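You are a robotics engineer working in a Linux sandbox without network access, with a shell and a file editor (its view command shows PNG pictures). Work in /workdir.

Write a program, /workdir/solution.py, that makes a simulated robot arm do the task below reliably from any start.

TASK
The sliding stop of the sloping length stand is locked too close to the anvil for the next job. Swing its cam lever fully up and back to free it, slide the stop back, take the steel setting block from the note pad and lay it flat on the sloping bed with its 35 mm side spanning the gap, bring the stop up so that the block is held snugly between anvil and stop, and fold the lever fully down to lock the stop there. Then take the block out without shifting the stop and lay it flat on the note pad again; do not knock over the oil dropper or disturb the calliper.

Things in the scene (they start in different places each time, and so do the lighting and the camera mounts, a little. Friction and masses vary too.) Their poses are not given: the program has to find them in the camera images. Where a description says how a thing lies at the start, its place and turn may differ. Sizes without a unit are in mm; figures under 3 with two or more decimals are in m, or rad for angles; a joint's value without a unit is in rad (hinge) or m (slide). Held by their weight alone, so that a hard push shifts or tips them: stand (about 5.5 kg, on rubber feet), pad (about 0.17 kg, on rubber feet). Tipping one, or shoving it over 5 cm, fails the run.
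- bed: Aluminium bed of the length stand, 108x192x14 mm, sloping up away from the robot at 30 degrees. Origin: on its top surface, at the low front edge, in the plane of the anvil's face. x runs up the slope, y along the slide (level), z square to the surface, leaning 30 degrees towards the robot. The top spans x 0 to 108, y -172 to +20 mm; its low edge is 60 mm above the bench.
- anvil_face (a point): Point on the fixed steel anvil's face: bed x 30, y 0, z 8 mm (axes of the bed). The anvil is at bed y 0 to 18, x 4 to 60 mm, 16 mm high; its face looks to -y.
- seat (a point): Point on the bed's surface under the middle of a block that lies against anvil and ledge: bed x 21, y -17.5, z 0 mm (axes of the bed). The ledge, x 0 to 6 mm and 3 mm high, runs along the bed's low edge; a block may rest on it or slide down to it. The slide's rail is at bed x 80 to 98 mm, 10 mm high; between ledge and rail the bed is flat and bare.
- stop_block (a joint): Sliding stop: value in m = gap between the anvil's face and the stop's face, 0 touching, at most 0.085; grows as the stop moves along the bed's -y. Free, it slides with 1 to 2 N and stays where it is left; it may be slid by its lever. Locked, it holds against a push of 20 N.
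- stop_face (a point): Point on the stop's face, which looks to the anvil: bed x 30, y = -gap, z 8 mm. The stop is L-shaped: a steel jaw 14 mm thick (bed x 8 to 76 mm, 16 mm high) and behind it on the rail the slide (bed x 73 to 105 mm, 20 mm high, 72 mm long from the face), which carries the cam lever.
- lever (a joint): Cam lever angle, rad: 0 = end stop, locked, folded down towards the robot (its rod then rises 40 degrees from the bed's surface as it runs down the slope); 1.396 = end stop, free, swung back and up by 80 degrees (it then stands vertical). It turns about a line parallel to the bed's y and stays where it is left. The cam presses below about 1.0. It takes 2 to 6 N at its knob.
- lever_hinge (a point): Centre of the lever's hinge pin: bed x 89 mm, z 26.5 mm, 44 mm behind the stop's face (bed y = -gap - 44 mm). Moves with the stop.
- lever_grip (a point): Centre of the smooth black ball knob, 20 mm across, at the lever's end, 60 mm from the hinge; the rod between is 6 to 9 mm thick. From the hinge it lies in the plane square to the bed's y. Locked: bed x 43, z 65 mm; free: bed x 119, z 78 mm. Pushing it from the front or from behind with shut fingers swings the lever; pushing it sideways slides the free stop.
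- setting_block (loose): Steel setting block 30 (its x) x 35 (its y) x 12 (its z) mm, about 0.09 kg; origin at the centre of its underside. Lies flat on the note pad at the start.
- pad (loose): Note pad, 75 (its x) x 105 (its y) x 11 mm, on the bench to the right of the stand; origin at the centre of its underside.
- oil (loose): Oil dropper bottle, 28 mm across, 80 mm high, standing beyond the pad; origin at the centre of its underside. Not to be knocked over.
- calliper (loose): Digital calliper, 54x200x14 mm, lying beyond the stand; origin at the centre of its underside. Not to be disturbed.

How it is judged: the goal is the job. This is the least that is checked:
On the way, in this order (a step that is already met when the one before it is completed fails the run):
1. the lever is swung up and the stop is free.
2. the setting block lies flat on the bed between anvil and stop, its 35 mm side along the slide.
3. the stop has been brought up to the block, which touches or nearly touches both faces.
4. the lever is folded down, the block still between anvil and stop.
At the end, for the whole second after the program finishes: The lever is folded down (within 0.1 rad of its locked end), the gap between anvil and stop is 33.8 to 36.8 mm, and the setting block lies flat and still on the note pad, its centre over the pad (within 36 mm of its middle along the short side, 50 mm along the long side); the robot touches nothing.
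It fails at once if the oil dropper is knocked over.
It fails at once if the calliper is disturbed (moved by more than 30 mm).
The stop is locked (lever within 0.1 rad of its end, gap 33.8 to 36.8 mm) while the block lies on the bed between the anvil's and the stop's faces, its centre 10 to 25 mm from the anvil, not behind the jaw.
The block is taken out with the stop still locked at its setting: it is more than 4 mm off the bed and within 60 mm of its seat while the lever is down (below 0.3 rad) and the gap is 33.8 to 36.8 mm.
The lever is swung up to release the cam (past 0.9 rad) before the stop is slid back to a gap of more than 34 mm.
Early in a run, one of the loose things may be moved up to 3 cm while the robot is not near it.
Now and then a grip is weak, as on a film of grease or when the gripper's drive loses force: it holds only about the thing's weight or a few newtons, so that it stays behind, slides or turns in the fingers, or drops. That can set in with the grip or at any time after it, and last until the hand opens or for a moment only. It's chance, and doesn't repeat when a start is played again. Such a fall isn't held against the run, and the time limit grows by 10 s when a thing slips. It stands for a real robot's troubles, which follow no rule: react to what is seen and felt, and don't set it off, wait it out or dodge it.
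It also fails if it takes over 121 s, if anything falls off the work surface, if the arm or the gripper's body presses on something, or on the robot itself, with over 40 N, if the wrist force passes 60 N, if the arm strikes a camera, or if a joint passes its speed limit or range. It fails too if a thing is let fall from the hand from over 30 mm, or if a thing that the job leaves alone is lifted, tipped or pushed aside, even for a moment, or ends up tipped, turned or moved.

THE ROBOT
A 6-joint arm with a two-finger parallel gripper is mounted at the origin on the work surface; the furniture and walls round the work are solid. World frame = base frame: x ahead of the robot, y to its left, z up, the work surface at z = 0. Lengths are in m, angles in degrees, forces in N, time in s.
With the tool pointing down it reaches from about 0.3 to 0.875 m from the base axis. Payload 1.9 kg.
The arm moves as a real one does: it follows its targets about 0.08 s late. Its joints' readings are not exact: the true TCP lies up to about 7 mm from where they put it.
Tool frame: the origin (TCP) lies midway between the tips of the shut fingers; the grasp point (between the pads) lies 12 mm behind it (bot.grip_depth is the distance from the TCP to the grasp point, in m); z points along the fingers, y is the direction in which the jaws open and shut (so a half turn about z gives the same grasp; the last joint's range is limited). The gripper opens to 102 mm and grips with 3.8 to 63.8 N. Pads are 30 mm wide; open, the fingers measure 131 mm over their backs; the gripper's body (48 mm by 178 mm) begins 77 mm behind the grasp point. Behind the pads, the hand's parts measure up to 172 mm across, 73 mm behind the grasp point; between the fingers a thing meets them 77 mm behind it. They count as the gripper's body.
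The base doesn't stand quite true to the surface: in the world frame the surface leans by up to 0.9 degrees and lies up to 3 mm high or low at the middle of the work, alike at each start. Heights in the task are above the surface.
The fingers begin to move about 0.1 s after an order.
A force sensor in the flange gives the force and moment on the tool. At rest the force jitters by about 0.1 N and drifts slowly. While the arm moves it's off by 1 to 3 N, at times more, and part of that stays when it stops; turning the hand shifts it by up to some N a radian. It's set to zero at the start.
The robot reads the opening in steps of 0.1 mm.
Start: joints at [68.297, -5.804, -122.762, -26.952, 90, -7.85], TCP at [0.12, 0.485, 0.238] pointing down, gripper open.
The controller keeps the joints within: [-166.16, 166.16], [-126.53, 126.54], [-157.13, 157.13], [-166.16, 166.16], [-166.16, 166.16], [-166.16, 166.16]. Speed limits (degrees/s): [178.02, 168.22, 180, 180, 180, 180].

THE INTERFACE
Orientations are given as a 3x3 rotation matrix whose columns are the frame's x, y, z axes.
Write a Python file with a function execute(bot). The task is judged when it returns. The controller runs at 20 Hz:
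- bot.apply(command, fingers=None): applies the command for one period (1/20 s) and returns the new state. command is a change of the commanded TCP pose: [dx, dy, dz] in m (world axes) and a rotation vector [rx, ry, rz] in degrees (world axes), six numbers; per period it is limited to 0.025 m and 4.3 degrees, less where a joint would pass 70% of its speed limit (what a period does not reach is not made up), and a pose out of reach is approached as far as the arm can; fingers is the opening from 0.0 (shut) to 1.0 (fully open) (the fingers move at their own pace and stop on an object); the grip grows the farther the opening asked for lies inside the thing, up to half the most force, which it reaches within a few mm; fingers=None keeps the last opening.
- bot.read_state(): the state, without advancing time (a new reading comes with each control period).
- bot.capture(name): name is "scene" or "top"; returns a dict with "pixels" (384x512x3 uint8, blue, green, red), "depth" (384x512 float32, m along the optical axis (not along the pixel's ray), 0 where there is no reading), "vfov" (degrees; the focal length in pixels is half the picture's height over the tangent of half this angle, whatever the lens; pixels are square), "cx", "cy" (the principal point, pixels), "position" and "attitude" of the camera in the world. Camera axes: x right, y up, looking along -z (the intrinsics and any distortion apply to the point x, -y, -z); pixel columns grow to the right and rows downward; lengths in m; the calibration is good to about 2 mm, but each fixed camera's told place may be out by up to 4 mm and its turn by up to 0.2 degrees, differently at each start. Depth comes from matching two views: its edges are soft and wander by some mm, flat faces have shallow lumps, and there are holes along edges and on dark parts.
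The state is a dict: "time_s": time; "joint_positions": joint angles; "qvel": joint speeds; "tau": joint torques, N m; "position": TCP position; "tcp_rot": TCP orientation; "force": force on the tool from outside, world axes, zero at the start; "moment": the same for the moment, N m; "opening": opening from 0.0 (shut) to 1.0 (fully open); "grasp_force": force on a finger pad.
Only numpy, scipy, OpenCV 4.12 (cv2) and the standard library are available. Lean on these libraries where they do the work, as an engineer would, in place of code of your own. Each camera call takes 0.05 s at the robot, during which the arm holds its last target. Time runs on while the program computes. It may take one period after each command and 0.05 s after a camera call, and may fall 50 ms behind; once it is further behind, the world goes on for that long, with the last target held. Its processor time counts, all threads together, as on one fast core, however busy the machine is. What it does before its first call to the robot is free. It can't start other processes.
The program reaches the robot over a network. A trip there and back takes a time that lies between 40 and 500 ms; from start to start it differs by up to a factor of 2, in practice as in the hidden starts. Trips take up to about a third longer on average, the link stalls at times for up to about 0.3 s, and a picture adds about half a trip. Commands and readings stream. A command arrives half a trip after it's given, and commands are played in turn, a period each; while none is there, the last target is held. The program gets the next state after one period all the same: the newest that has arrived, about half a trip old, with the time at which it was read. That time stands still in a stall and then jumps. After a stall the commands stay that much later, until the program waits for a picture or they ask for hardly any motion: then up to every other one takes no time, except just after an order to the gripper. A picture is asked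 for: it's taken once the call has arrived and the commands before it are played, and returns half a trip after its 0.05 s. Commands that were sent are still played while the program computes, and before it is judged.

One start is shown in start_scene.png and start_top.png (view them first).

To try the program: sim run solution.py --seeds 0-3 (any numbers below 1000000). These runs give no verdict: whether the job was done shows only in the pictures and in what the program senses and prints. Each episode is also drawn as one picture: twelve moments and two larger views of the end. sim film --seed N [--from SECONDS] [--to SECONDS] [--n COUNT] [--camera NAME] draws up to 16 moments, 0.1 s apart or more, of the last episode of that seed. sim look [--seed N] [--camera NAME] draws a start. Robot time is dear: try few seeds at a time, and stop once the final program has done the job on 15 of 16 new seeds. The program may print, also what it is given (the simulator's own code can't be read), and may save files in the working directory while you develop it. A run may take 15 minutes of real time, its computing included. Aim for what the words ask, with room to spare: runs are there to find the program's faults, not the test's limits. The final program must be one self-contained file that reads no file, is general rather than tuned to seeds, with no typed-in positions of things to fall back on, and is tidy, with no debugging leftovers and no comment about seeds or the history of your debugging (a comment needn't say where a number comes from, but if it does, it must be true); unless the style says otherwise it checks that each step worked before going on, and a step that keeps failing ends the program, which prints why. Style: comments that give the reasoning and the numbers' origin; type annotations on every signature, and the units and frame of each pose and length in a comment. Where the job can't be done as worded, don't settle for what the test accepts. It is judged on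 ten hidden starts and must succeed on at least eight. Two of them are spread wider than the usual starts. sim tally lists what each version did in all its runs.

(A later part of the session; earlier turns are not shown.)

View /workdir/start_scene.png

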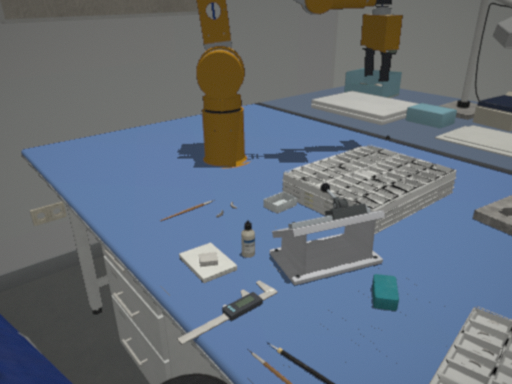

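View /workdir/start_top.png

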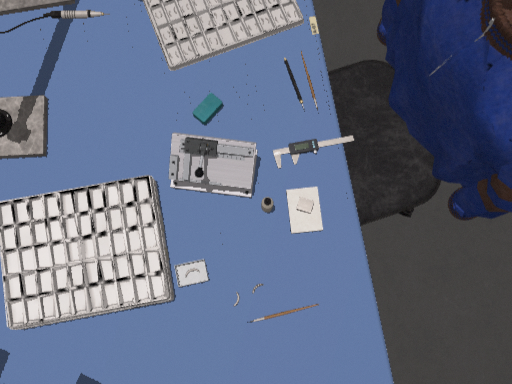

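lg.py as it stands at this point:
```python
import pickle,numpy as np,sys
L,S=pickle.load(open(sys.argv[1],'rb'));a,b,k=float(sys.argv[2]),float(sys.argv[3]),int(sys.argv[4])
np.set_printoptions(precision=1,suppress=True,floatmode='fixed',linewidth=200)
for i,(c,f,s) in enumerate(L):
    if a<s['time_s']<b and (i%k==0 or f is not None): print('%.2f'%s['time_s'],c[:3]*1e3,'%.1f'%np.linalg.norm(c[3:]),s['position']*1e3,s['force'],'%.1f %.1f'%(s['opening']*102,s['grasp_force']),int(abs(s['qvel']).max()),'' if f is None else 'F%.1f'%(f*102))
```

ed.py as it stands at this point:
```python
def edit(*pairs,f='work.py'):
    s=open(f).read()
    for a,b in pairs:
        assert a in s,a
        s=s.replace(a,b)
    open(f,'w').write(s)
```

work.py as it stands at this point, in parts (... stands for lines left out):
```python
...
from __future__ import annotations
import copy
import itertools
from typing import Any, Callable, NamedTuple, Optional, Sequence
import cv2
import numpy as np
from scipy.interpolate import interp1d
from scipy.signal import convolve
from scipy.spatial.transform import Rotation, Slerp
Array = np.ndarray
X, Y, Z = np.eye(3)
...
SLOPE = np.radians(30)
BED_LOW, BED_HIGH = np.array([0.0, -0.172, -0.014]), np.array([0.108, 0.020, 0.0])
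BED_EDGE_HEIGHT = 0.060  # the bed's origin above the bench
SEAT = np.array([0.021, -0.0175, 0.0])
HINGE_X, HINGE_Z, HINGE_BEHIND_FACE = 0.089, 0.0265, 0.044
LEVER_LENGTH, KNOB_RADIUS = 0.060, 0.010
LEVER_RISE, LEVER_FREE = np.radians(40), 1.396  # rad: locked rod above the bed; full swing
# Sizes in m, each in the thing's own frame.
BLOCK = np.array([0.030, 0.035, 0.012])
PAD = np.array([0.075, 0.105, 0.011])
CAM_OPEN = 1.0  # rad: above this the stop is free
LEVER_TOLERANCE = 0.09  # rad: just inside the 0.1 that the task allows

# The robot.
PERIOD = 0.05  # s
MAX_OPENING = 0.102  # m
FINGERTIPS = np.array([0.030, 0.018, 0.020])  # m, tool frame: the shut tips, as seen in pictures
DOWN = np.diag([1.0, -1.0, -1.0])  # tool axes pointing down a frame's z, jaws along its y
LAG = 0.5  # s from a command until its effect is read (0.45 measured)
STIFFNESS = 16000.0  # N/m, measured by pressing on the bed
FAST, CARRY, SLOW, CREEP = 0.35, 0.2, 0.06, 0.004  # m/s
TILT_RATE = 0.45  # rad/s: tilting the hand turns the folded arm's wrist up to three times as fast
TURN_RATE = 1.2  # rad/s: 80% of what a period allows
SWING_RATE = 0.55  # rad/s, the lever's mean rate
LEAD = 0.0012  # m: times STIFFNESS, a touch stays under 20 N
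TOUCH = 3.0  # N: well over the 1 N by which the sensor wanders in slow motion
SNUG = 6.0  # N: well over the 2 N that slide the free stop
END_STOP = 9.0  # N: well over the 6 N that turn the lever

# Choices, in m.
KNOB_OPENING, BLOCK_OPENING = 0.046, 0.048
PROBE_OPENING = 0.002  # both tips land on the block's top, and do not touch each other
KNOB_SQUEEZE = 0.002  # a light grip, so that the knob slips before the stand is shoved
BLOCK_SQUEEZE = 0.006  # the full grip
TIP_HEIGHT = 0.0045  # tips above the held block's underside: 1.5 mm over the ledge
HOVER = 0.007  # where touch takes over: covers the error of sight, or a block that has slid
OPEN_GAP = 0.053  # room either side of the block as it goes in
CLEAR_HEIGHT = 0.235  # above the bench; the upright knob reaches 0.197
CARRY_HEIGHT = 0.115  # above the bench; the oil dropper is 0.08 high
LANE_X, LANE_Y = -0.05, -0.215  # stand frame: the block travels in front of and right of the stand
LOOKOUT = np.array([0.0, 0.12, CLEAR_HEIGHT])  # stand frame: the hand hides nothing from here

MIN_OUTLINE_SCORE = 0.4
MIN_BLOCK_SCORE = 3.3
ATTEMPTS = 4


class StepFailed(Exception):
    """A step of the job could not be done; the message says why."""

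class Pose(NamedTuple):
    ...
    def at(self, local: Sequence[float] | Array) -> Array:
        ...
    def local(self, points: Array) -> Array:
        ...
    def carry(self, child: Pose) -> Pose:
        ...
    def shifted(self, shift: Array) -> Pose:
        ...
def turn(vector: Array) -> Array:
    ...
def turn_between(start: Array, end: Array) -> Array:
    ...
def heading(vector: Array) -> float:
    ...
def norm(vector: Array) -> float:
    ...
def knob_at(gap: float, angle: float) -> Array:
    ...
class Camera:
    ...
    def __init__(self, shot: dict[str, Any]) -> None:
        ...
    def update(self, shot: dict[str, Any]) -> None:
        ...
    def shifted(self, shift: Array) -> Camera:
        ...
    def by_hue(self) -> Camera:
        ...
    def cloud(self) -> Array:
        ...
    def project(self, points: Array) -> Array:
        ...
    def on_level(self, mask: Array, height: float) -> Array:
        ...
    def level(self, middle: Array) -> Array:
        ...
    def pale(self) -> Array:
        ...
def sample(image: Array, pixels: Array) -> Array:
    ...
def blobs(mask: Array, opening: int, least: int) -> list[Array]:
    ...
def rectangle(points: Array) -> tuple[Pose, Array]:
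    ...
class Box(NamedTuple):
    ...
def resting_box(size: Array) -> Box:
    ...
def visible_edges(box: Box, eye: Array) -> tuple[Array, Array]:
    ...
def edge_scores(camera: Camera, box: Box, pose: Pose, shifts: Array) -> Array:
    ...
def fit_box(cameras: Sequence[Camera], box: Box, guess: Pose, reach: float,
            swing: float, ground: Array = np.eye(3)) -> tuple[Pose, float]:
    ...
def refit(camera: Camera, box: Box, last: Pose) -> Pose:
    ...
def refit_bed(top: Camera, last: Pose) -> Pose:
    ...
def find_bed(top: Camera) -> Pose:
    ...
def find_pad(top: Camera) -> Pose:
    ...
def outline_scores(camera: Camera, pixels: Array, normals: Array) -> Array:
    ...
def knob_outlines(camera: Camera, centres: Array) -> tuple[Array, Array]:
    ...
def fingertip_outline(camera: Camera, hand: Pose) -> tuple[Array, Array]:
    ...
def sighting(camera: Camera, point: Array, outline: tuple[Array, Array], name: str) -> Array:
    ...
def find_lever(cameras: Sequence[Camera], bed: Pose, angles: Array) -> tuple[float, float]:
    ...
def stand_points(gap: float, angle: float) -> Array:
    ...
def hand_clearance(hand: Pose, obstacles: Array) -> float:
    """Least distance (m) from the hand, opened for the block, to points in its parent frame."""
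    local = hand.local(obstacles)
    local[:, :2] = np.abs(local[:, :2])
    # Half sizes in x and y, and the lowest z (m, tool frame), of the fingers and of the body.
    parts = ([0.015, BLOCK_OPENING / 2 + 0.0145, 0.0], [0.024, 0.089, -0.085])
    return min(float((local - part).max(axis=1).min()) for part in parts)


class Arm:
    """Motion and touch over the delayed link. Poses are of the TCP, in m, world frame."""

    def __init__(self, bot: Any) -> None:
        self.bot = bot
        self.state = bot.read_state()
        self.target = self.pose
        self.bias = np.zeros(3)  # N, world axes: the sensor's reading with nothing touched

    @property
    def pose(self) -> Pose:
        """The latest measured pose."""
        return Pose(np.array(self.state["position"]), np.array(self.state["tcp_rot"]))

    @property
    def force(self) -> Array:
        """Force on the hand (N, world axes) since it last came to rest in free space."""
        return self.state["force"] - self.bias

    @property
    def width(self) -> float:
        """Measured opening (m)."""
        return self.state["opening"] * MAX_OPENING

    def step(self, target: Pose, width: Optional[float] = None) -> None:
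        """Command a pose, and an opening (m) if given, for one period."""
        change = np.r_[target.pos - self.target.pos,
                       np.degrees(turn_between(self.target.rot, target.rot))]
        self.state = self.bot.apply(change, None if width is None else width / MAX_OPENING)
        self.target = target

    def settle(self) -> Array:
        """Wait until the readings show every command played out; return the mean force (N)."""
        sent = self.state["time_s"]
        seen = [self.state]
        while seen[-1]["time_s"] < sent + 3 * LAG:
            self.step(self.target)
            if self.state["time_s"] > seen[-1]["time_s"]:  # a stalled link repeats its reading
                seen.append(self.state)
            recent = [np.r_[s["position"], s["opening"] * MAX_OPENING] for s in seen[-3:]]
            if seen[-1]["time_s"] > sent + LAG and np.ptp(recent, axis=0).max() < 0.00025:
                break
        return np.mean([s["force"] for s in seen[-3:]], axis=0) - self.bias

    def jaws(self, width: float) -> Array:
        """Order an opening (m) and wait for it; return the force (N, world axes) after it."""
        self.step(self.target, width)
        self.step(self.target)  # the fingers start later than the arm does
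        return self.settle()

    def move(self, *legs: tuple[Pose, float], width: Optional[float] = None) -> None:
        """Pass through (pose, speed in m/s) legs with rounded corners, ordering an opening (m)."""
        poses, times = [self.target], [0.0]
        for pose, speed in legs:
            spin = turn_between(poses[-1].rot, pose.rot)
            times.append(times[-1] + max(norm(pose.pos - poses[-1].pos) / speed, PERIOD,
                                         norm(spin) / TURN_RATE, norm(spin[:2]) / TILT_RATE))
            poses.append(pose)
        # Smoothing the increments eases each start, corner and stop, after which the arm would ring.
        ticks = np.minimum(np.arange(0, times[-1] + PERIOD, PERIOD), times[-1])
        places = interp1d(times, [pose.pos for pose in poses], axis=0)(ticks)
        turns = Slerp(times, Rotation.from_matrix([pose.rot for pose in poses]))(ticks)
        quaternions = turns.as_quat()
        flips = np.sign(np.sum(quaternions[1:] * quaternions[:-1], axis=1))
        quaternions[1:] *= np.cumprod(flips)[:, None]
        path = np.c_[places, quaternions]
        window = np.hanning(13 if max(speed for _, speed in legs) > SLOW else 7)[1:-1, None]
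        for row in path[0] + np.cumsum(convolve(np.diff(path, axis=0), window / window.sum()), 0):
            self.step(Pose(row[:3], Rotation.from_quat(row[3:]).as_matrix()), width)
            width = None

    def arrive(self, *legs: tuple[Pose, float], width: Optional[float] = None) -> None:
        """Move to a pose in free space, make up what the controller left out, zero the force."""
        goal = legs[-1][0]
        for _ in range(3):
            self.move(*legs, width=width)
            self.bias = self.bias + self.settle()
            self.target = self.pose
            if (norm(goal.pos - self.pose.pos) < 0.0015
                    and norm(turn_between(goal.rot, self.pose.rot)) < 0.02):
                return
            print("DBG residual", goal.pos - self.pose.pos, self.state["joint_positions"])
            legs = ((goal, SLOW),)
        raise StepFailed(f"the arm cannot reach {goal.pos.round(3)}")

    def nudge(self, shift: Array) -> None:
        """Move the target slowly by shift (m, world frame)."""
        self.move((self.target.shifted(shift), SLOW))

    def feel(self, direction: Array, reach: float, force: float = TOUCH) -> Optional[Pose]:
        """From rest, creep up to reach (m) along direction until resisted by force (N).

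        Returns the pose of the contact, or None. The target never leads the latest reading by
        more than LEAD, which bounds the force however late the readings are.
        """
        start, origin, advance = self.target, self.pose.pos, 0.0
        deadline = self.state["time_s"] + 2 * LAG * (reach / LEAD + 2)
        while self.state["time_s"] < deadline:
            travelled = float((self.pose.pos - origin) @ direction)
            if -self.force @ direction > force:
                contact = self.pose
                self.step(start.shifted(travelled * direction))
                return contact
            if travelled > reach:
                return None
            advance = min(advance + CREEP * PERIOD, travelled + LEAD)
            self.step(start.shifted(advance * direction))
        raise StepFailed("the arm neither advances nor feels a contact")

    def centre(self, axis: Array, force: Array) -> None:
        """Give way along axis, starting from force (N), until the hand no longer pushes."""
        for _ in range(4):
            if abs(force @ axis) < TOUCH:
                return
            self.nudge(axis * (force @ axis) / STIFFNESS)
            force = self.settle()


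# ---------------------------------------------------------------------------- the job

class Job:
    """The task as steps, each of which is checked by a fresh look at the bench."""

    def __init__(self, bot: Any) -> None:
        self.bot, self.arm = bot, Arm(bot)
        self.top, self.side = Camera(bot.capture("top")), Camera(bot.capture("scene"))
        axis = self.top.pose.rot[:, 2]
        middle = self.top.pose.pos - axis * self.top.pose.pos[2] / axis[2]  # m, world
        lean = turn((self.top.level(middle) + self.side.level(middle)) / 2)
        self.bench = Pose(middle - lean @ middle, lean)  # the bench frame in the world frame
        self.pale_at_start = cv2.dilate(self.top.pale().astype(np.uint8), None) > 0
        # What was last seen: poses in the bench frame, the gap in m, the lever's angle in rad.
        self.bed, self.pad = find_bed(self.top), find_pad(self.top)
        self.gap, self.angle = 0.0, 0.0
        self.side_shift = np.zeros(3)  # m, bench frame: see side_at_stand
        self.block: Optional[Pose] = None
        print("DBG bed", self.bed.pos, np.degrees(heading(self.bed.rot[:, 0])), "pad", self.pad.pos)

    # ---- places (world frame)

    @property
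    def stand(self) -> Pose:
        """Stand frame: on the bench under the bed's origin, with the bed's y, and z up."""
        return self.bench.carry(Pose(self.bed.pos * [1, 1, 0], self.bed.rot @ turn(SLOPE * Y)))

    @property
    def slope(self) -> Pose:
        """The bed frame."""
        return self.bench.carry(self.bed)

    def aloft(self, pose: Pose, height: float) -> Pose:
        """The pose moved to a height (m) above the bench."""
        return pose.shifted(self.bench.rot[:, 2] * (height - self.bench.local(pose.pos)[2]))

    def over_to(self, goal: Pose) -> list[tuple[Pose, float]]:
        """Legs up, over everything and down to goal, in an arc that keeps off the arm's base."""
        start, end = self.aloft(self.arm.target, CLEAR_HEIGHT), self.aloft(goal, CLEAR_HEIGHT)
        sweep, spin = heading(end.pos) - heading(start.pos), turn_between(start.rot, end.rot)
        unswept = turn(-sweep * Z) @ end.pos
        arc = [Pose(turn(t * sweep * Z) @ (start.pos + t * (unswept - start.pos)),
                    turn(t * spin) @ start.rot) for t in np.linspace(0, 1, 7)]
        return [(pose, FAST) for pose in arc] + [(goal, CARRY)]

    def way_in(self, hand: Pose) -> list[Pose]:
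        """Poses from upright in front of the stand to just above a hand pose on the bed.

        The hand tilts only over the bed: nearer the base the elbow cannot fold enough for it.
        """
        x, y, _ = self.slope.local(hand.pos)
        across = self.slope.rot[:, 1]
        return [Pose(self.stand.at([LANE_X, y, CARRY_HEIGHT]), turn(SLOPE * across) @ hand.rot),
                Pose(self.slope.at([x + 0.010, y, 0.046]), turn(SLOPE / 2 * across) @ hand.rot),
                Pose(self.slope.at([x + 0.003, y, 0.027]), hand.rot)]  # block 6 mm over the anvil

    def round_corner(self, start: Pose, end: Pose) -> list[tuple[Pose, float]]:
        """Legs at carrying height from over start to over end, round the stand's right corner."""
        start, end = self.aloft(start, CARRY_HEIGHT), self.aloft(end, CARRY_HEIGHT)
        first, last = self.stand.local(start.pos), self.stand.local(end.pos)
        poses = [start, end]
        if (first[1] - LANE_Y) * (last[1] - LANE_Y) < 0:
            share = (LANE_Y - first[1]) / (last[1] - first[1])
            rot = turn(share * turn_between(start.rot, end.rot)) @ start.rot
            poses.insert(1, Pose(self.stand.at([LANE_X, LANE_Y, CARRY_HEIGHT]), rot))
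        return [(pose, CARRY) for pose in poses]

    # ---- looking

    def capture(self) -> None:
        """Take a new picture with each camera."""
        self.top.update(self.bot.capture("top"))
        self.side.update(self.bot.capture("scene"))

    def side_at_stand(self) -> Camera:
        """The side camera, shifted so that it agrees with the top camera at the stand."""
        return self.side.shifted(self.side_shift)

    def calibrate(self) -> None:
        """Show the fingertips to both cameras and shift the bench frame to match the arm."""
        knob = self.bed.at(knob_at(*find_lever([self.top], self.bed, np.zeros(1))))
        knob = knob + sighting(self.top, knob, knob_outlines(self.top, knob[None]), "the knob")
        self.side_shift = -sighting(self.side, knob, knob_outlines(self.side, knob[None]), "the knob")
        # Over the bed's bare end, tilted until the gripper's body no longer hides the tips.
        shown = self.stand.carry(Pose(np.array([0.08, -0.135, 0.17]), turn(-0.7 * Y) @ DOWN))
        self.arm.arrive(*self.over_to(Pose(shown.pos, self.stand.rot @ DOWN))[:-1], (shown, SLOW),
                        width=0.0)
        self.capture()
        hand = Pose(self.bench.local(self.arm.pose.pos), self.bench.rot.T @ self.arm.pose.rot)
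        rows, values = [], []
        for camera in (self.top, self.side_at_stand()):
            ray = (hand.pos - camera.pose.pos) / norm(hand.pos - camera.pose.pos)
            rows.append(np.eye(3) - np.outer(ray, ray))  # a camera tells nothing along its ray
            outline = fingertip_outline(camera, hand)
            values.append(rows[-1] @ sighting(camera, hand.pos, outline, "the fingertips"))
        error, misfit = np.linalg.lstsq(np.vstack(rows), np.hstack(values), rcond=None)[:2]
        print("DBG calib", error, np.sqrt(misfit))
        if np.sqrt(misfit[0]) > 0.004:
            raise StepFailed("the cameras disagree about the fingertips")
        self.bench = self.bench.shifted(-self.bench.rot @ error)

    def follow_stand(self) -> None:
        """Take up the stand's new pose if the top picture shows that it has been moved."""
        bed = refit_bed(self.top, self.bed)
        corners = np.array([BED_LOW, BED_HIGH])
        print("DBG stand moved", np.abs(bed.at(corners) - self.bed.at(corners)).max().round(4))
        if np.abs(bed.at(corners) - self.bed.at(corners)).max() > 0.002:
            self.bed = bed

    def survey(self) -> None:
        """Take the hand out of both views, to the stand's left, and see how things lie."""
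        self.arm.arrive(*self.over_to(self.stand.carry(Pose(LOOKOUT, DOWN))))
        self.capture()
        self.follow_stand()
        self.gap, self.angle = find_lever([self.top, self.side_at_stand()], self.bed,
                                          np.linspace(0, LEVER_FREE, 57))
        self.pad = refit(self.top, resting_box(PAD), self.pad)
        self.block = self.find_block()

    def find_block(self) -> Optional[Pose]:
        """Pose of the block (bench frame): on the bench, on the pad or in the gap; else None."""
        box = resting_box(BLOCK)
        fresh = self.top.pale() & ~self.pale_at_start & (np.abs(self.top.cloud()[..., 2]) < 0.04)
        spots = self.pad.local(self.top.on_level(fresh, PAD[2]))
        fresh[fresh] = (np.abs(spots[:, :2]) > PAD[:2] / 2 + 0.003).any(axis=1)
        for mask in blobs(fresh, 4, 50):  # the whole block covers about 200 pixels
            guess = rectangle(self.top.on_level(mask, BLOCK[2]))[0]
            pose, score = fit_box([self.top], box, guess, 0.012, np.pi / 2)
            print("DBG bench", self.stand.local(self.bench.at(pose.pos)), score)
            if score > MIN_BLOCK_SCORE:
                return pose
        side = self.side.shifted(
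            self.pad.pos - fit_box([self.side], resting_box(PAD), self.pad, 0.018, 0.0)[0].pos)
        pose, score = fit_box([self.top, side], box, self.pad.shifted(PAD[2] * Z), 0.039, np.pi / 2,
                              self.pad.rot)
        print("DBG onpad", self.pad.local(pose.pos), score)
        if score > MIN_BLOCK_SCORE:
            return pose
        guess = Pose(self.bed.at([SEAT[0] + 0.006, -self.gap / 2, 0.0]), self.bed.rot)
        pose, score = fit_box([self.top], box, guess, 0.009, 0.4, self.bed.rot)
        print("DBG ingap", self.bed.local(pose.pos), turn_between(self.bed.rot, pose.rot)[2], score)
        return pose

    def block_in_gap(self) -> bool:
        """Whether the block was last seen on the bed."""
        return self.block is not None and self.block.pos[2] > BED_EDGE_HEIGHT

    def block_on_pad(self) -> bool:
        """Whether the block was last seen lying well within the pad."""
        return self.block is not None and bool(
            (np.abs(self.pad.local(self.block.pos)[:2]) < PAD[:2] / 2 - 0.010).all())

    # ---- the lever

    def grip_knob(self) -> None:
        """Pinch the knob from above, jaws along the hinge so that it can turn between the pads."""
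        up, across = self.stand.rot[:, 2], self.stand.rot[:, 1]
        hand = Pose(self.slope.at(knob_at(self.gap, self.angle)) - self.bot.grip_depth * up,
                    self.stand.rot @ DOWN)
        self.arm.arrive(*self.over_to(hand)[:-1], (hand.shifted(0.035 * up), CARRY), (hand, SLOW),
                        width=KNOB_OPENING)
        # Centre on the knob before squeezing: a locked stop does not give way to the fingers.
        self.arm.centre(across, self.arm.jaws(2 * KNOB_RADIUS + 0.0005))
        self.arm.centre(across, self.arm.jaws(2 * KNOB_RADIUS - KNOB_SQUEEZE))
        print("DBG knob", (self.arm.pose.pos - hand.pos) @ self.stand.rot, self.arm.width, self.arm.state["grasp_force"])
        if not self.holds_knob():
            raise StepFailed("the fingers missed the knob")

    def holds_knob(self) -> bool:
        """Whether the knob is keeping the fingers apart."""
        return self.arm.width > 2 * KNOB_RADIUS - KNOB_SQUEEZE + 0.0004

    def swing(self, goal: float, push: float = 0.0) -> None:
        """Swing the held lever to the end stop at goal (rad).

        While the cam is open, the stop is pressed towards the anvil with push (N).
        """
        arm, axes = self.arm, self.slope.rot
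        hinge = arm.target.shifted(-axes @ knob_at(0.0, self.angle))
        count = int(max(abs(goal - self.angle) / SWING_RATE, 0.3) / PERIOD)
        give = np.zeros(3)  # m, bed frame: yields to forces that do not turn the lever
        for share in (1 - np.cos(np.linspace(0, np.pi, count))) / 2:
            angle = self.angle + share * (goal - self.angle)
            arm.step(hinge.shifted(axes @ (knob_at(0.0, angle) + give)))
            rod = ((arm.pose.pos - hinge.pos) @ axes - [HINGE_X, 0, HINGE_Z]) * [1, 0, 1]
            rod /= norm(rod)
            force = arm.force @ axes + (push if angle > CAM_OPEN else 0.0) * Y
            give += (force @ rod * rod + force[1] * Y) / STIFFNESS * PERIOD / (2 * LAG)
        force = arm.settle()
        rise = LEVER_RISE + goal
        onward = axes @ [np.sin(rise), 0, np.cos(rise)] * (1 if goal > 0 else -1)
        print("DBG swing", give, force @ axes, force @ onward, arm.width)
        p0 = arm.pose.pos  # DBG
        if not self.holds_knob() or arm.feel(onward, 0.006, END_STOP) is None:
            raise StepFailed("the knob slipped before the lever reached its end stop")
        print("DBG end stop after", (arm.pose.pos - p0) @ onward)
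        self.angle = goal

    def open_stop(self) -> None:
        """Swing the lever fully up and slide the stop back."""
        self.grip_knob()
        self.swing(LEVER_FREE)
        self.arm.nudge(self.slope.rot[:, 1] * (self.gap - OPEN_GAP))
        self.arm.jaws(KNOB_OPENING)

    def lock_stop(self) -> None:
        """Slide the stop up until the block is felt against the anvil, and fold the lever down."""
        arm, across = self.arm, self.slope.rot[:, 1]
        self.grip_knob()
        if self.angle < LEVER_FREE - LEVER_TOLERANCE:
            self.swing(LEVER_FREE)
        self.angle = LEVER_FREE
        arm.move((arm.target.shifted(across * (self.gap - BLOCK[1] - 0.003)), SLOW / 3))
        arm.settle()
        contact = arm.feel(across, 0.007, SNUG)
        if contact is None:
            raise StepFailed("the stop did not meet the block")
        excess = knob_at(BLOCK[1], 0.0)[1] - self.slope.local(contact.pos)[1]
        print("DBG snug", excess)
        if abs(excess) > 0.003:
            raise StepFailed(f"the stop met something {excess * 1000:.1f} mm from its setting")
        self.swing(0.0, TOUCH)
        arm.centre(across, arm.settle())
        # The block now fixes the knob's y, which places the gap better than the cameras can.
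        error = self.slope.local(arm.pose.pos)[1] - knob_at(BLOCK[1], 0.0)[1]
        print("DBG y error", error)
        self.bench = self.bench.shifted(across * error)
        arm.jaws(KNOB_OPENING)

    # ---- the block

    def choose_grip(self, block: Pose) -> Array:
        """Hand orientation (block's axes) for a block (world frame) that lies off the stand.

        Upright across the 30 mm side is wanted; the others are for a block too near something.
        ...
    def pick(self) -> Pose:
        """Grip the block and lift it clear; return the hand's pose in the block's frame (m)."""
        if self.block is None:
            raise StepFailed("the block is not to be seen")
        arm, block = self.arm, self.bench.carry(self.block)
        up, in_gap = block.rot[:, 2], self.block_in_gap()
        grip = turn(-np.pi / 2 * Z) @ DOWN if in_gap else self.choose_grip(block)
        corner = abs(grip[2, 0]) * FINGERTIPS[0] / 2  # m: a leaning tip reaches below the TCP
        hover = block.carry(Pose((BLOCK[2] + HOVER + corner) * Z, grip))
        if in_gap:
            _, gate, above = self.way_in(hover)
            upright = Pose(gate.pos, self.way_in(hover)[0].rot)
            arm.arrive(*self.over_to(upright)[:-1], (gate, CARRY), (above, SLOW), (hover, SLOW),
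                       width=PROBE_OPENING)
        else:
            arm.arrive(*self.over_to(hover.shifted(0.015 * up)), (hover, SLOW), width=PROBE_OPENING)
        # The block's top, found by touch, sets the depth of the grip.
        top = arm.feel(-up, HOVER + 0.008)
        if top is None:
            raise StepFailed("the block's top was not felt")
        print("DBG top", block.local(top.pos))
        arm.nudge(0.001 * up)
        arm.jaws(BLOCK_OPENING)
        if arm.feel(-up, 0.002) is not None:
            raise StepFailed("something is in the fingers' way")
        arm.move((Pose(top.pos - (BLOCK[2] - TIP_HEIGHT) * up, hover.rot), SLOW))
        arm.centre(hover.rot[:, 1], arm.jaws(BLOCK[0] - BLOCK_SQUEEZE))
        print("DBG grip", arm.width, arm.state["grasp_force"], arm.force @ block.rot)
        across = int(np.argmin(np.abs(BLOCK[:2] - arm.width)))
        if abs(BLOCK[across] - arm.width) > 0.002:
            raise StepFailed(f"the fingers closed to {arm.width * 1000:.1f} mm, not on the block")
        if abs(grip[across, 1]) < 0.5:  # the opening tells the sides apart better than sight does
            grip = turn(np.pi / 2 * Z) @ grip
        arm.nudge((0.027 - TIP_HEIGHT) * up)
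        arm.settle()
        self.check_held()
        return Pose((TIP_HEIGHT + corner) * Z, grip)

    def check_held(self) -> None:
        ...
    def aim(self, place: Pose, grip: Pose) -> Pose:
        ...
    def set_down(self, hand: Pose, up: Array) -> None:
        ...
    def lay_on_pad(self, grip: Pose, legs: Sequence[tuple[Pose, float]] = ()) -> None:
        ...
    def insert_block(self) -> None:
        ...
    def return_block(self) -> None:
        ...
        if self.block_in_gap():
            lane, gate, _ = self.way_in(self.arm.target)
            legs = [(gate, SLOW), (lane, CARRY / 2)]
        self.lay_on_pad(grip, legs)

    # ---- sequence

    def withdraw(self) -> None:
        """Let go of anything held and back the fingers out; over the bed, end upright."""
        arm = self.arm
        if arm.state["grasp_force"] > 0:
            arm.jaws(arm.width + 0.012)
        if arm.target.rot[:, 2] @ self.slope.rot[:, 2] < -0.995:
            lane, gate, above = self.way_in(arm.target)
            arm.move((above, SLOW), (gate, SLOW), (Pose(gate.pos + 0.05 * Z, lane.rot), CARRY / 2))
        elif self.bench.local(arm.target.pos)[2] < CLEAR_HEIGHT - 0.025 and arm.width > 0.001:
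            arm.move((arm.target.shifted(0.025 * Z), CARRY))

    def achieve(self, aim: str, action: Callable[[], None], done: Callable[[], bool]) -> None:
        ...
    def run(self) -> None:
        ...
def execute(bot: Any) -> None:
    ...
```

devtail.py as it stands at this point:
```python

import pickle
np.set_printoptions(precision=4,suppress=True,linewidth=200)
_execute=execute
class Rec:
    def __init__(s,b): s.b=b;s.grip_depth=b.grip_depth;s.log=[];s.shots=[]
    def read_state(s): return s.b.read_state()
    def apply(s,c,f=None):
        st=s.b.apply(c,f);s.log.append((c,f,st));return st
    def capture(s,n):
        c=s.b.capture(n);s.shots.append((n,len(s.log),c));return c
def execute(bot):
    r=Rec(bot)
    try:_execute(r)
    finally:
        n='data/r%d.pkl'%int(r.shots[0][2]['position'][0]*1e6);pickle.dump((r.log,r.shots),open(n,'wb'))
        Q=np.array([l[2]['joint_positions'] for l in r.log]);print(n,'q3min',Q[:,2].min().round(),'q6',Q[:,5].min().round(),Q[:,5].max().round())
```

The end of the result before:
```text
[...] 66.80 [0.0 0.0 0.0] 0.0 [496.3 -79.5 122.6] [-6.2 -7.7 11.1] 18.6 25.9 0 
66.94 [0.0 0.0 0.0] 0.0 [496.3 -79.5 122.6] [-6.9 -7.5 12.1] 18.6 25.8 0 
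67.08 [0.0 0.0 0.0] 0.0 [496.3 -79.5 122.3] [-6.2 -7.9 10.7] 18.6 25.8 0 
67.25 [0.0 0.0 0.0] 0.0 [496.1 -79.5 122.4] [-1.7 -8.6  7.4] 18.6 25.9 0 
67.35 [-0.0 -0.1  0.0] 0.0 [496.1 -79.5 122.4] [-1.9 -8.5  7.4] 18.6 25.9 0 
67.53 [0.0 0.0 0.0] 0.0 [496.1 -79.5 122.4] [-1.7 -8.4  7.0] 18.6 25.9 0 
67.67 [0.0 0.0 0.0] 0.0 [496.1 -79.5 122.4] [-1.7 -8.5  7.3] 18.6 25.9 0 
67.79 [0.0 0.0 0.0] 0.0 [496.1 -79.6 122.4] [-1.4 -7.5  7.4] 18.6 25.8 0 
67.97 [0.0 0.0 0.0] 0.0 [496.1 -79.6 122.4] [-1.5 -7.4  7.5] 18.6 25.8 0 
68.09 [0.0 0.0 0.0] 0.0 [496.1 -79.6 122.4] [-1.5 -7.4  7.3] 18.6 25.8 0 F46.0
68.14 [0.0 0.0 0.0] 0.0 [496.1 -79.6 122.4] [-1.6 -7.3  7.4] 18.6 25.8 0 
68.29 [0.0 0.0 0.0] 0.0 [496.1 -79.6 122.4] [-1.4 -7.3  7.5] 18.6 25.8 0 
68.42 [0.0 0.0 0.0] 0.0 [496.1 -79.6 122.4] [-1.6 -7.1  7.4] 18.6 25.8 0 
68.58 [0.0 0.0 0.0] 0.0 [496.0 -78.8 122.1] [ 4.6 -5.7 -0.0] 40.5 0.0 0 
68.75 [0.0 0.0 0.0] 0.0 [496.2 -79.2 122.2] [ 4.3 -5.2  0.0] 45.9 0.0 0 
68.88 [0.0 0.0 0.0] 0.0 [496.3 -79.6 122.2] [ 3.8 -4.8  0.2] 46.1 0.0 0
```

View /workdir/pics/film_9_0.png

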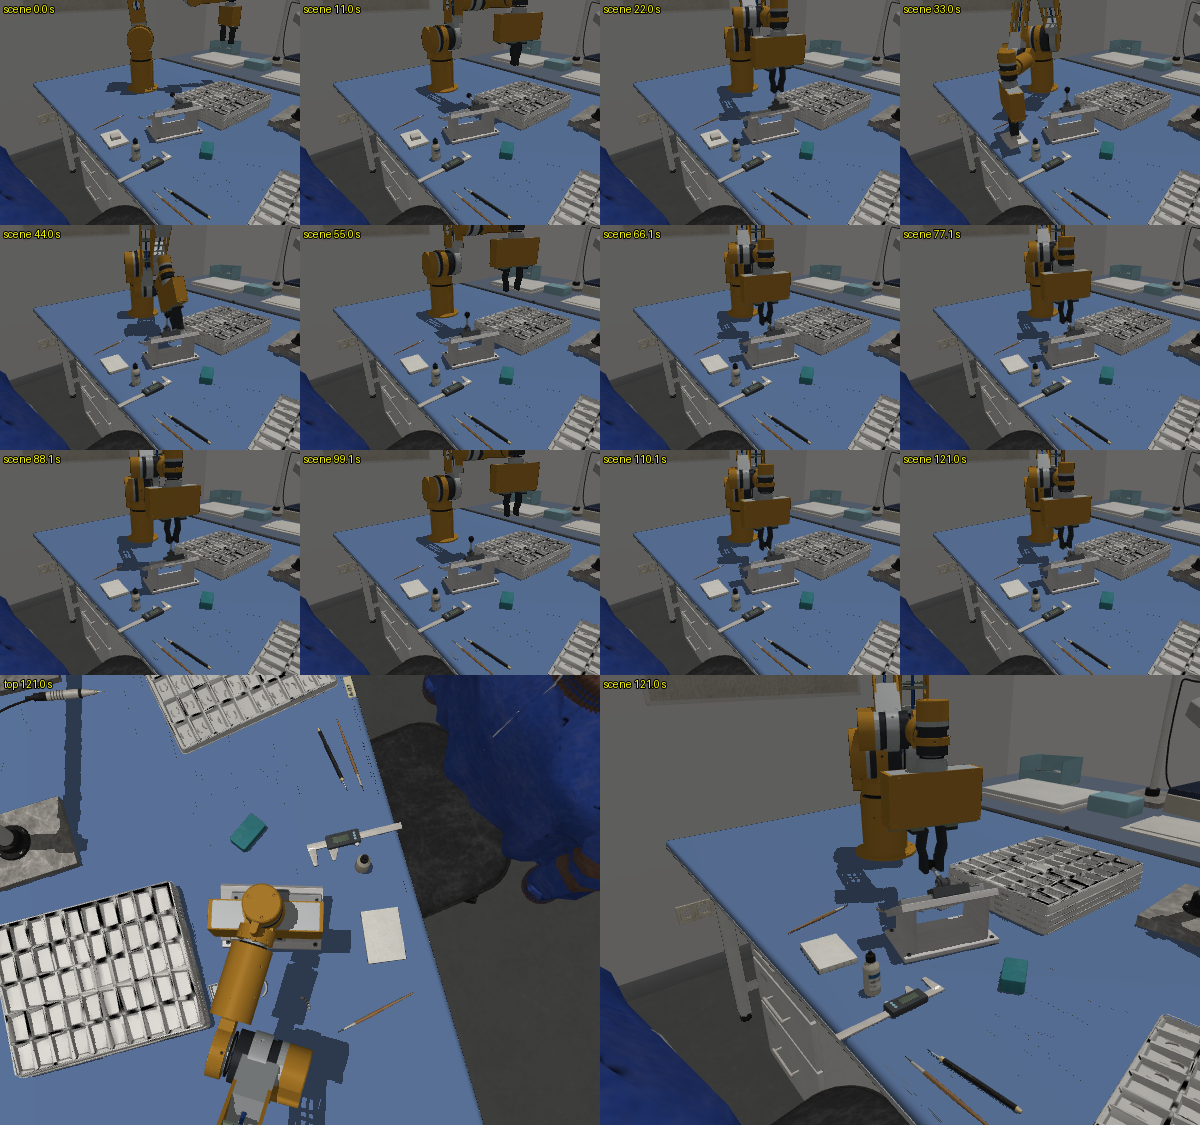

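```bash
cd /workdir; python3 lg.py data/r338873.pkl 36 39.5 3 | cut -c1-200; python3 - <<'E'
from ed import edit
s=open('work.py').read()
def between(a,b): i=s.index(a);return s[i:s.index(b,i)]
edit(
(between("    def feel(","    def centre("),'''    def feel(self, direction: Array, reach: float, force: float = TOUCH,
             speed: float = CREEP) -> Optional[Pose]:
        """From rest, creep at speed (m/s) up to reach (m) along direction, until resisted by
        force (N). Returns the pose of the contact, or None.
        """
        start, origin = self.target, self.pose.pos
        advance, read_at = 0.0, -1.0
        while advance < reach + speed * LAG:
            if -self.force @ direction > force:
                contact = self.pose
                # Take back what was commanded while the reading was on its way.
                self.step(start.shifted((contact.pos - origin) @ direction * direction))
                return contact
            if self.state["time_s"] > read_at:  # never advance blind while the link stalls
                advance, read_at = advance + speed * PERIOD, self.state["time_s"]
            self.step(start.shifted(advance * direction))
        return None

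'''),
("FAST, CARRY, SLOW, CREEP = 0.35, 0.2, 0.06, 0.004  # m/s\n","FAST, CARRY, SLOW = 0.35, 0.2, 0.06  # m/s\nCREEP = 0.0028  # m/s: times LAG and STIFFNESS, a touch peaks at about 20 N\nKNOB_CREEP = 0.005  # m/s: pushing through the pinched knob is about half as stiff\n"),
("LEAD = 0.0012  # m: times STIFFNESS, a touch stays under 20 N\n",""),
("END_STOP = 9.0  # N: well over the 6 N that turn the lever","END_STOP = 14.0  # N: well over the 6 N that turn the lever plus the sensor's shift as the hand tilts"),
("KNOB_SQUEEZE = 0.002  # a light grip, so that the knob slips before the stand is shoved\nBLOCK_SQUEEZE = 0.006  # the full grip\n","SQUEEZE = 0.006  # how far inside a thing the jaws are sent: the full grip\n"),
("BLOCK_SQUEEZE","SQUEEZE"),
("HOVER = 0.007","HOVER = 0.004"),
("LEVER_TOLERANCE = 0.09  # rad: just inside the 0.1 that the task allows","LEVER_TOLERANCE = 0.06  # rad: the task's 0.1 less the error of sight"),
(between("    def grip_knob(","    # ---- the block"),'''    def at_knob(self, gap: float, angle: float) -> Pose:
        """Hand pose (world frame) that pinches the knob for a gap (m) and a lever angle (rad).

        The jaws lie along the hinge. A knob that spins between the pads creeps across them, so
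        the hand turns with the lever as far as the arm's reach allows: 50 of its 80 degrees.
        """
        rot = self.stand.rot @ turn(np.radians(-10 + 50 * angle / LEVER_FREE) * Y) @ DOWN
        return Pose(self.slope.at(knob_at(gap, angle)) + self.bot.grip_depth * rot[:, 2], rot)

    def grip_knob(self) -> None:
        """Pinch the knob where it was last seen."""
        hand = self.at_knob(self.gap, self.angle)
        self.arm.arrive(*self.over_to(hand.shifted(0.035 * Z)), (hand, SLOW), width=KNOB_OPENING)
        self.arm.centre(hand.rot[:, 1], self.arm.jaws(2 * KNOB_RADIUS - SQUEEZE))
        print("DBG knob", (self.arm.pose.pos - hand.pos) @ self.stand.rot, self.arm.width, self.arm.state["grasp_force"], self.arm.force @ self.stand.rot)
        self.check_knob()

    def check_knob(self) -> None:
        """Fail unless the knob is keeping the fingers apart."""
        if self.arm.width < 2 * KNOB_RADIUS - SQUEEZE / 2:
            raise StepFailed("the knob is not between the fingers")

    def swing(self, goal: float, push: float = 0.0) -> None:
        """Swing the held lever to the end stop at goal (rad).

        While the cam is open, the stop is pressed towards the anvil with push (N).
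        """
        arm, axes = self.arm, self.slope.rot
        # The hand's offset from the ideal arc (m, world) yields to forces that do not turn the lever.
        give = arm.target.pos - self.at_knob(self.gap, self.angle).pos
        give0 = give  # DBG
        count = int(max(abs(goal - self.angle) / SWING_RATE, 0.5) / PERIOD)
        for share in (1 - np.cos(np.linspace(0, np.pi, count))) / 2:
            angle = self.angle + share * (goal - self.angle)
            arm.step(self.at_knob(self.gap, angle).shifted(give))
            knob = self.slope.local(arm.pose.at(-self.bot.grip_depth * Z))
            rod = (knob - [HINGE_X, 0, HINGE_Z]) * [1, 0, 1] / LEVER_LENGTH
            force = arm.force @ axes + (push if angle > CAM_OPEN else 0.0) * Y
            give = give + axes @ (force @ rod * rod + force[1] * Y) / STIFFNESS * PERIOD / LAG
        force = arm.settle()
        self.check_knob()
        rise = LEVER_RISE + goal
        onward = axes @ [np.sin(rise), 0, np.cos(rise)] * (1 if goal > 0 else -1)
        print("DBG swing", (give - give0) @ axes, force @ axes, force @ onward, arm.width)
        p0 = arm.pose.pos  # DBG
        if arm.feel(onward, 0.012, END_STOP, KNOB_CREEP) is None:
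            raise StepFailed("the knob slipped before the lever reached its end stop")
        print("DBG end stop after", (arm.pose.pos - p0) @ onward)
        self.angle = goal

    def open_stop(self) -> None:
        """Swing the lever fully up and slide the stop back."""
        self.grip_knob()
        self.swing(LEVER_FREE)
        self.arm.nudge(self.slope.rot[:, 1] * (self.gap - OPEN_GAP))
        self.arm.jaws(KNOB_OPENING)

    def stop_is_open(self) -> bool:
        """Whether the lever was last seen fully up and the gap wide enough for the block."""
        return self.angle > LEVER_FREE - LEVER_TOLERANCE and self.gap > OPEN_GAP - 0.004

    def bring_up_stop(self) -> None:
        """Slide the free stop by its held knob until the block is felt against the anvil."""
        arm, across = self.arm, self.slope.rot[:, 1]
        arm.move((arm.target.shifted(across * (self.gap - BLOCK[1] - 0.003)), SLOW / 3))
        arm.settle()
        contact = arm.feel(across, 0.007, SNUG)
        if contact is None:
            raise StepFailed("the stop did not meet the block")
        excess = knob_at(BLOCK[1], 0.0)[1] - self.slope.local(contact.pos)[1]
        print("DBG snug", excess)
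        if abs(excess) > 0.003:
            raise StepFailed(f"the stop met something {excess * 1000:.1f} mm from its setting")

    def lock_stop(self) -> None:
        """Bring the stop up to the block and fold the lever fully down."""
        if not self.block_in_gap():
            raise StepFailed("the block is not in the gap")
        arm, across = self.arm, self.slope.rot[:, 1]
        self.grip_knob()
        if self.angle < CAM_OPEN + 0.1 and not self.gap_is_set():
            self.swing(LEVER_FREE)
        if self.angle >= CAM_OPEN + 0.1:
            self.bring_up_stop()
        self.swing(0.0, TOUCH)
        arm.centre(across, arm.settle())
        # The block now fixes the knob's y, which places the gap better than the cameras can.
        error = self.slope.local(arm.pose.pos)[1] - knob_at(BLOCK[1], 0.0)[1]
        print("DBG y error", error, arm.force @ across)
        self.bench = self.bench.shifted(across * error)
        arm.jaws(KNOB_OPENING)

    def gap_is_set(self) -> bool:
        """Whether the gap last seen is the block's length, within the error of sight."""
        return abs(self.gap - BLOCK[1]) < 0.0018

    def stop_is_locked(self) -> bool:
        """Whether the lever was last seen fully down with the gap set."""
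        return self.angle < LEVER_TOLERANCE and self.gap_is_set()

'''),
('''        if arm.feel(-up, 0.002) is not None:
''','''        too_high = (hover.pos - top.pos) @ up < HOVER - 0.0015  # was it the anvil or the jaw?
        if too_high and arm.feel(-up, 0.003) is not None:
'''),
(between("    def withdraw(","def execute"),'''    def way_out(self) -> list[tuple[Pose, float]]:
        """Let go of anything held, and give the legs that back the fingers out."""
        arm = self.arm
        if arm.state["grasp_force"] > 0 and arm.width > KNOB_RADIUS:
            arm.jaws(arm.width + 0.012)
        if self.slope.local(arm.target.pos)[2] < 0.04 and arm.target.rot[:, 2] @ self.slope.rot[:, 2] < -0.995:
            _, gate, above = self.way_in(arm.target)
            return [(above, SLOW), (gate, SLOW)]
        return [(arm.target.shifted(0.01 * Z), SLOW)]

    def achieve(self, aim: str, action: Callable[[], None], done: Callable[[], bool]) -> None:
        """Do action and look, until done holds; give up after ATTEMPTS tries."""
        for _ in range(ATTEMPTS):
            trouble = "the cameras do not show it done"
            try:
                action()
            except StepFailed as failure:
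                trouble = str(failure)
                print("DBG trouble", trouble)
            self.survey()
            if done():
                print(f"{self.arm.state['time_s']:.1f} s: done: {aim}")
                return
            print(f"{self.arm.state['time_s']:.1f} s: not yet: {aim}: {trouble}")
        raise StepFailed(f"could not {aim}: {trouble}")

    def run(self) -> None:
        """The whole job."""
        self.achieve("tie the cameras to the arm", self.calibrate, lambda: self.calibrated)
        self.achieve("free the stop and slide it back", self.open_stop, self.stop_is_open)
        self.achieve("lay the block in the gap", self.insert_block, self.block_in_gap)
        self.achieve("lock the stop against the block", self.lock_stop, self.stop_is_locked)
        self.achieve("lay the block on the pad", self.return_block, self.block_on_pad)


'''),
("self.arm.arrive(*self.over_to(self.stand.carry(Pose(LOOKOUT, DOWN))))","legs = self.way_out()\n        self.arm.move(*legs, *self.over_to(self.stand.carry(Pose(LOOKOUT, DOWN)), legs[-1][0]))"),
("def over_to(self, goal: Pose)","def over_to(self, goal: Pose, start: Optional[Pose] = None)"),
("start, end = self.aloft(self.arm.target, CLEAR_HEIGHT), self.aloft(goal, CLEAR_HEIGHT)","start, end = (self.aloft(pose, CLEAR_HEIGHT) for pose in (start or self.arm.target, goal))"),
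("        self.bench = self.bench.shifted(-self.bench.rot @ error)\n","        self.bench = self.bench.shifted(-self.bench.rot @ error)\n        self.calibrated = True\n"),
("        self.block: Optional[Pose] = None\n","        self.block: Optional[Pose] = None\n        self.calibrated = False\n"),
("norm(goal.pos - self.pose.pos) < 0.0015","norm(goal.pos - self.pose.pos) < 0.0012"),
('''        self.arm.arrive(*self.over_to(Pose(shown.pos, self.stand.rot @ DOWN))[:-1], (shown, SLOW),
                        width=0.0)
''','''        half_tilted = Pose(shown.pos, self.stand.rot @ turn(-0.3 * Y) @ DOWN)
        self.arm.move(*self.over_to(half_tilted)[:-1], (shown, CARRY), width=0.0)
        self.arm.rest()
'''),
('''            self.bias = self.bias + self.settle()
            self.target = self.pose
''','''            self.rest()
'''),
('''    def arrive(''','''    def rest(self) -> None:
        """Come to rest in free space; zero the force and adopt the measured pose as the target."""
        self.bias = self.bias + self.settle()
        self.target = self.pose

    def arrive('''),
("Move to a pose in free space, make up what the controller left out, zero the force.","Move to rest at a pose in free space, making up what the controller left out."),
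("MIN_BLOCK_SCORE = 3.3","MIN_BLOCK_SCORE = 3.5"),
)
E
cat work.py devtail.py > dev.py; sim run dev.py --seeds 0-1
```

```text
36.02 [-0.0 -0.0 -0.2] 0.0 [ 511.0 -293.3   19.8] [ -1.3 -11.5   1.3] 47.9 0.0 0 
36.17 [-0.0 -0.0 -0.0] 0.0 [ 511.1 -293.4   19.8] [ -0.8 -11.2   1.2] 47.9 0.0 0 
36.28 [-0.0 -0.0 -0.2] 0.0 [ 511.1 -293.3   19.3] [ -1.0 -11.0   0.4] 47.9 0.0 0 
36.48 [ 0.0  0.1 -0.9] 0.0 [ 510.9 -293.2   18.4] [ -0.9 -10.8   0.2] 47.9 0.0 0 
36.62 [ 0.0  0.1 -0.8] 0.0 [ 510.9 -293.2   18.2] [ -1.4 -10.8   0.1] 47.9 0.0 0 
36.70 [0.0 0.0 0.0] 0.0 [ 511.0 -293.3   18.1] [ -1.4 -10.8   0.6] 47.9 0.0 0 F24.0
36.71 [0.0 0.0 0.0] 0.0 [ 511.0 -293.3   18.1] [ -1.5 -10.8   0.3] 47.9 0.0 0 
36.92 [0.0 0.0 0.0] 0.0 [ 511.3 -293.6   15.5] [ -0.1 -10.7   0.4] 47.9 0.0 4 
37.08 [0.0 0.0 0.0] 0.0 [ 510.4 -292.9   11.4] [ -0.9 -11.2  -0.6] 47.9 0.0 0 
37.19 [0.0 0.0 0.0] 0.0 [ 510.8 -292.8   11.8] [-1.1 -9.9  1.2] 29.8 4.6 2 
37.32 [0.0 0.0 0.0] 0.0 [ 511.1 -292.7   12.2] [ -1.0 -11.8  -1.0] 29.7 31.9 0 
37.51 [0.0 0.0 0.0] 0.0 [ 511.3 -292.7   12.5] [ -0.5 -11.8  -1.0] 29.8 13.3 0 
37.67 [0.0 0.0 2.0] 0.0 [ 511.3 -292.7   12.6] [ -0.6 -11.9  -0.8] 29.8 13.3 0 
37.83 [0.0 0.0 3.0] 0.0 [ 511.3 -292.7   12.6] [ -0.6 -11.9  -1.1] 29.8 13.3 0 
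37.98 [0.0 0.0 2.4] 0.0 [ 511.5 -292.8   13.1] [ -0.6 -11.6  -1.6] 29.8 13.3 1 
38.12 [0.0 0.0 0.1] 0.0 [ 511.7 -292.9   18.0] [ -0.9 -12.3  -1.7] 29.8 13.3 9 
38.27 [0.0 0.0 0.0] 0.0 [ 512.3 -293.2   28.7] [ -0.2 -10.1  -2.0] 29.8 13.3 10 
38.43 [0.0 0.0 0.0] 0.0 [ 512.5 -293.2   36.3] [ -0.5 -11.8  -0.8] 29.8 13.3 3 
38.58 [0.0 0.0 0.0] 0.0 [ 512.0 -292.7   36.2] [ -0.8 -11.0  -1.3] 29.8 13.3 0 
38.70 [0.0 0.0 0.0] 0.0 [ 511.6 -292.5   35.2] [ -0.7 -10.7  -1.7] 29.8 13.3 0 
39.35 [0.0 0.0 0.1] 0.0 [ 511.5 -292.4   35.0] [ -0.7 -10.8  -1.6] 29.8 13.3 0 
39.48 [0.0 0.0 2.6] 0.0 [ 511.5 -292.4   35.0] [ -0.7 -10.6  -1.4] 29.8 13.3 0 
seed 0: ran (101.32 s, 3.82 s of it while the program computed)
  peaks (forces smoothed over 0.04 s; joint_speed as a share of its limit): {'wrist_N': 18.16, 'joint_speed': 0.55}
  printed:
    DBG bed [0.4945 0.0149 0.06  ] -1.3559007676669994 pad [ 0.5139 -0.2975  0.    ]
    DBG lever [0.0185 0.    ] 1.7127453
    DBG sight the knob [-0.  -0.5] 1.7806476
    DBG sight the knob [-0.5 -1.2] 0.7611125
    DBG sight the fingertips [-0.1 -2.6] 0.9574169
    DBG sight the fingertips [ 1.7 -1.1] 0.89995396
    DBG calib [0.0049 0.0007 0.0038] [0.0008]
    DBG stand moved 0.0171
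    DBG lever [0.018 0.   ] 1.2946138
    DBG onpad [ 0.0027 -0.0027  0.011 ] 4.225563040924635
    8.9 s: done: tie the cameras to the arm
    DBG knob [ 0.      0.0005 -0.001 ] 0.018502255786582975 31.89990073442459 [-1.8452  0.1504  2.1667]
    DBG swing [ 0.0005  0.0006 -0.0004] [-4.8411 -0.6902  1.4053] -4.895442153451692 0.018502255786582975
    DBG end stop after 0.0035617556749520957
    DBG stand moved 0.0
    DBG lever [0.052 1.396] 1.0186017
    DBG onpad [ 0.0027 -0.0027  0.011 ] 4.232951891469171
    25.0 s: done: free the stop and slide it back
    DBG clearance 0.041961158509745106
    DBG top [ 0.0001 -0.      0.0117]
    DBG grip 0.02971165162808945 31.8375563621521 [ 0.4571 -0.2766 -0.4559]
    DBG stand moved 0.0
    DBG land -0.0009856235916677835
    DBG stand moved 0.0
    DBG lever [0.052 1.396] 1.0060033
    DBG onpad [0.0207 0.0387 0.011 ] 3.0445524550397836
    DBG ingap [ 0.0204 -0.0254  0.    ] 0.02181697981383865 4.232550432976828
    48.6 s: done: lay the block in the gap
    DBG knob [-0.0002  0.0001 -0.0004] 0.018502255786582975 31.900097653269768 [0.1237 0.3285 0.6644]
    DBG snug -0.0012942080383728516
    DBG swing [-0.0001 -0.0009  0.001 ] [ 5.5859 -2.0578  4.7445] -7.225064144863673 0.018502255786582975
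    DBG end stop after 0.004547810086953013
    DBG y error 0.000976959253700005 1.8922931443331854
    DBG stand moved 0.0
    DBG lever [0.0345 0.    ] 1.2577236
    DBG onpad [0.021  0.0384 0.011 ] 3.040910514663171
    DBG ingap [ 0.0204 -0.0208 -0.    ] 0.02181697981383865 4.154521838083967
    65.6 s: done: lock the stop against the block
    DBG top [ 0.0005 -0.0001  0.0162]
    DBG trouble something is in the fingers' way
    DBG stand moved 0.0
    DBG lever [0.0345 0.    ] 1.2561241
    DBG onpad [0.0207 0.0384 0.011 ] 3.066928367654315
    DBG ingap [ 0.0204 -0.0193  0.    ] 0.021816979813838653 4.149729986409019
    77.8 s: not yet: lay the block on the pad: something is in the fingers' way
    DBG top [-0.0008 -0.0003  0.0124]
    DBG grip 0.029846704590035307 31.719646453857422 [ 1.6306 -0.7171 -0.9636]
    DBG land -0.0008562370643365704
    DBG stand moved 0.0
    DBG lever [0.0345 0.    ] 1.2613776
    DBG onpad [-0.0012 -0.0012  0.011 ] 4.355448077678682
    98.3 s: done: lay the block on the pad
    data/r338873.pkl q3min -146.0 q6 -19.0 80.0
seed 1: ran (94.5 s, 4.66 s of it while the program computed)
  peaks (forces smoothed over 0.04 s; joint_speed as a share of its limit): {'wrist_N': 23.11, 'joint_speed': 0.51}
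  printed:
    DBG bed [ 0.4938 -0.0274  0.06  ] -9.639356972067715 pad [ 0.443  -0.3223  0.    ]
    DBG lever [0.019 0.   ] 1.5652584
    DBG sight the knob [ 0.1 -0.3] 1.5812691
    DBG sight the knob [-1.8 -0.4] 1.0617666
    DBG sight the fingertips [-2.4  0.1] 1.162093
    DBG sight the fingertips [ 2.1 -2.2] 0.86914396
    DBG calib [-0.0008  0.0049  0.0036] [0.0002]
    DBG stand moved 0.0231
    DBG lever [0.019 0.   ] 1.2748024
    DBG onpad [-0.0021  0.0141  0.011 ] 4.533419844765183
    8.6 s: done: tie the cameras to the arm
    DBG knob [-0.0001  0.0005 -0.001 ] 0.018502255786582975 31.899972707033157 [-0.1404 -2.0338 -0.1277]
    DBG swing [ 0.0007 -0.0005 -0.0005] [ 0.0453 -0.7578  0.5936] -0.2574325372389092 0.018502255786582975
    DBG trouble the knob slipped before the lever reached its end stop
    DBG stand moved 0.0012
    DBG lever [0.0185 1.396 ] 1.1597644
    DBG onpad [-0.0021  0.0141  0.011 ] 4.532367950941554
    22.3 s: not yet: free the stop and slide it back: the knob slipped before the lever reached its end stop
    DBG knob [-0.0001 -0.0001 -0.0001] 0.018502255786582975 31.899966448545456 [-0.2028 -0.5827  0.0554]
    DBG swing [ 0. -0.  0.] [ 0.6528 -1.0056  0.8842] 0.12351464778935269 0.018502255786582975
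    DBG end stop after 0.0017621367987988219
    DBG stand moved 0.0009
    DBG lever [0.0525 1.396 ] 1.1910703
    DBG onpad [-0.0021  0.0141  0.011 ] 4.539142232328457
    33.8 s: done: free the stop and slide it back
    DBG clearance 0.06726581625733444
    DBG top [ 0.0001 -0.      0.0126]
    DBG grip 0.02971165162808945 31.869099140167236 [ 0.7698  0.0415 -1.5938]
    DBG stand moved 0.0009
    DBG land 8.62018056881225e-05
    DBG stand moved 0.0012
    DBG lever [0.0525 1.396 ] 1.1840595
    DBG onpad [ 0.024 -0.033  0.011] 3.555902799802233
    55.4 s: not yet: lay the block in the gap: the cameras do not show it done
    DBG clearance 0.014759066645789548
    DBG trouble the block's top was not felt
    DBG stand moved 0.0009
    DBG lever [0.0525 1.396 ] 1.187366
    DBG onpad [ 0.024 -0.033  0.011] 3.5276053827894387
    67.5 s: not yet: lay the block in the gap: the block's top was not felt
    DBG clearance 0.014759066645789548
    DBG trouble the block's top was not felt
    DBG stand moved 0.0009
    DBG lever [0.0525 1.396 ] 1.1892135
    DBG onpad [ 0.0234 -0.0336  0.011 ] 3.530702449022172
    79.7 s: not yet: lay the block in the gap: the block's top was not felt
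    DBG clearance 0.014759066645789562
    DBG trouble the block's top was not felt
    DBG stand moved 0.0009
    DBG lever [0.0525 1.396 ] 1.1728418
    DBG onpad [ 0.024 -0.033  0.011] 3.540081070631623
    91.7 s: not yet: lay the block in the gap: the block's top was not felt
    Stopped: could not lay the block in the gap: the block's top was not felt
    data/r341101.pkl q3min -141.0 q6 -102.0 12.0
seed 0 drawn, picture: /workdir/pics/film_11_0.png
seed 1 drawn, picture: /workdir/pics/film_11_1.png
2 run
```

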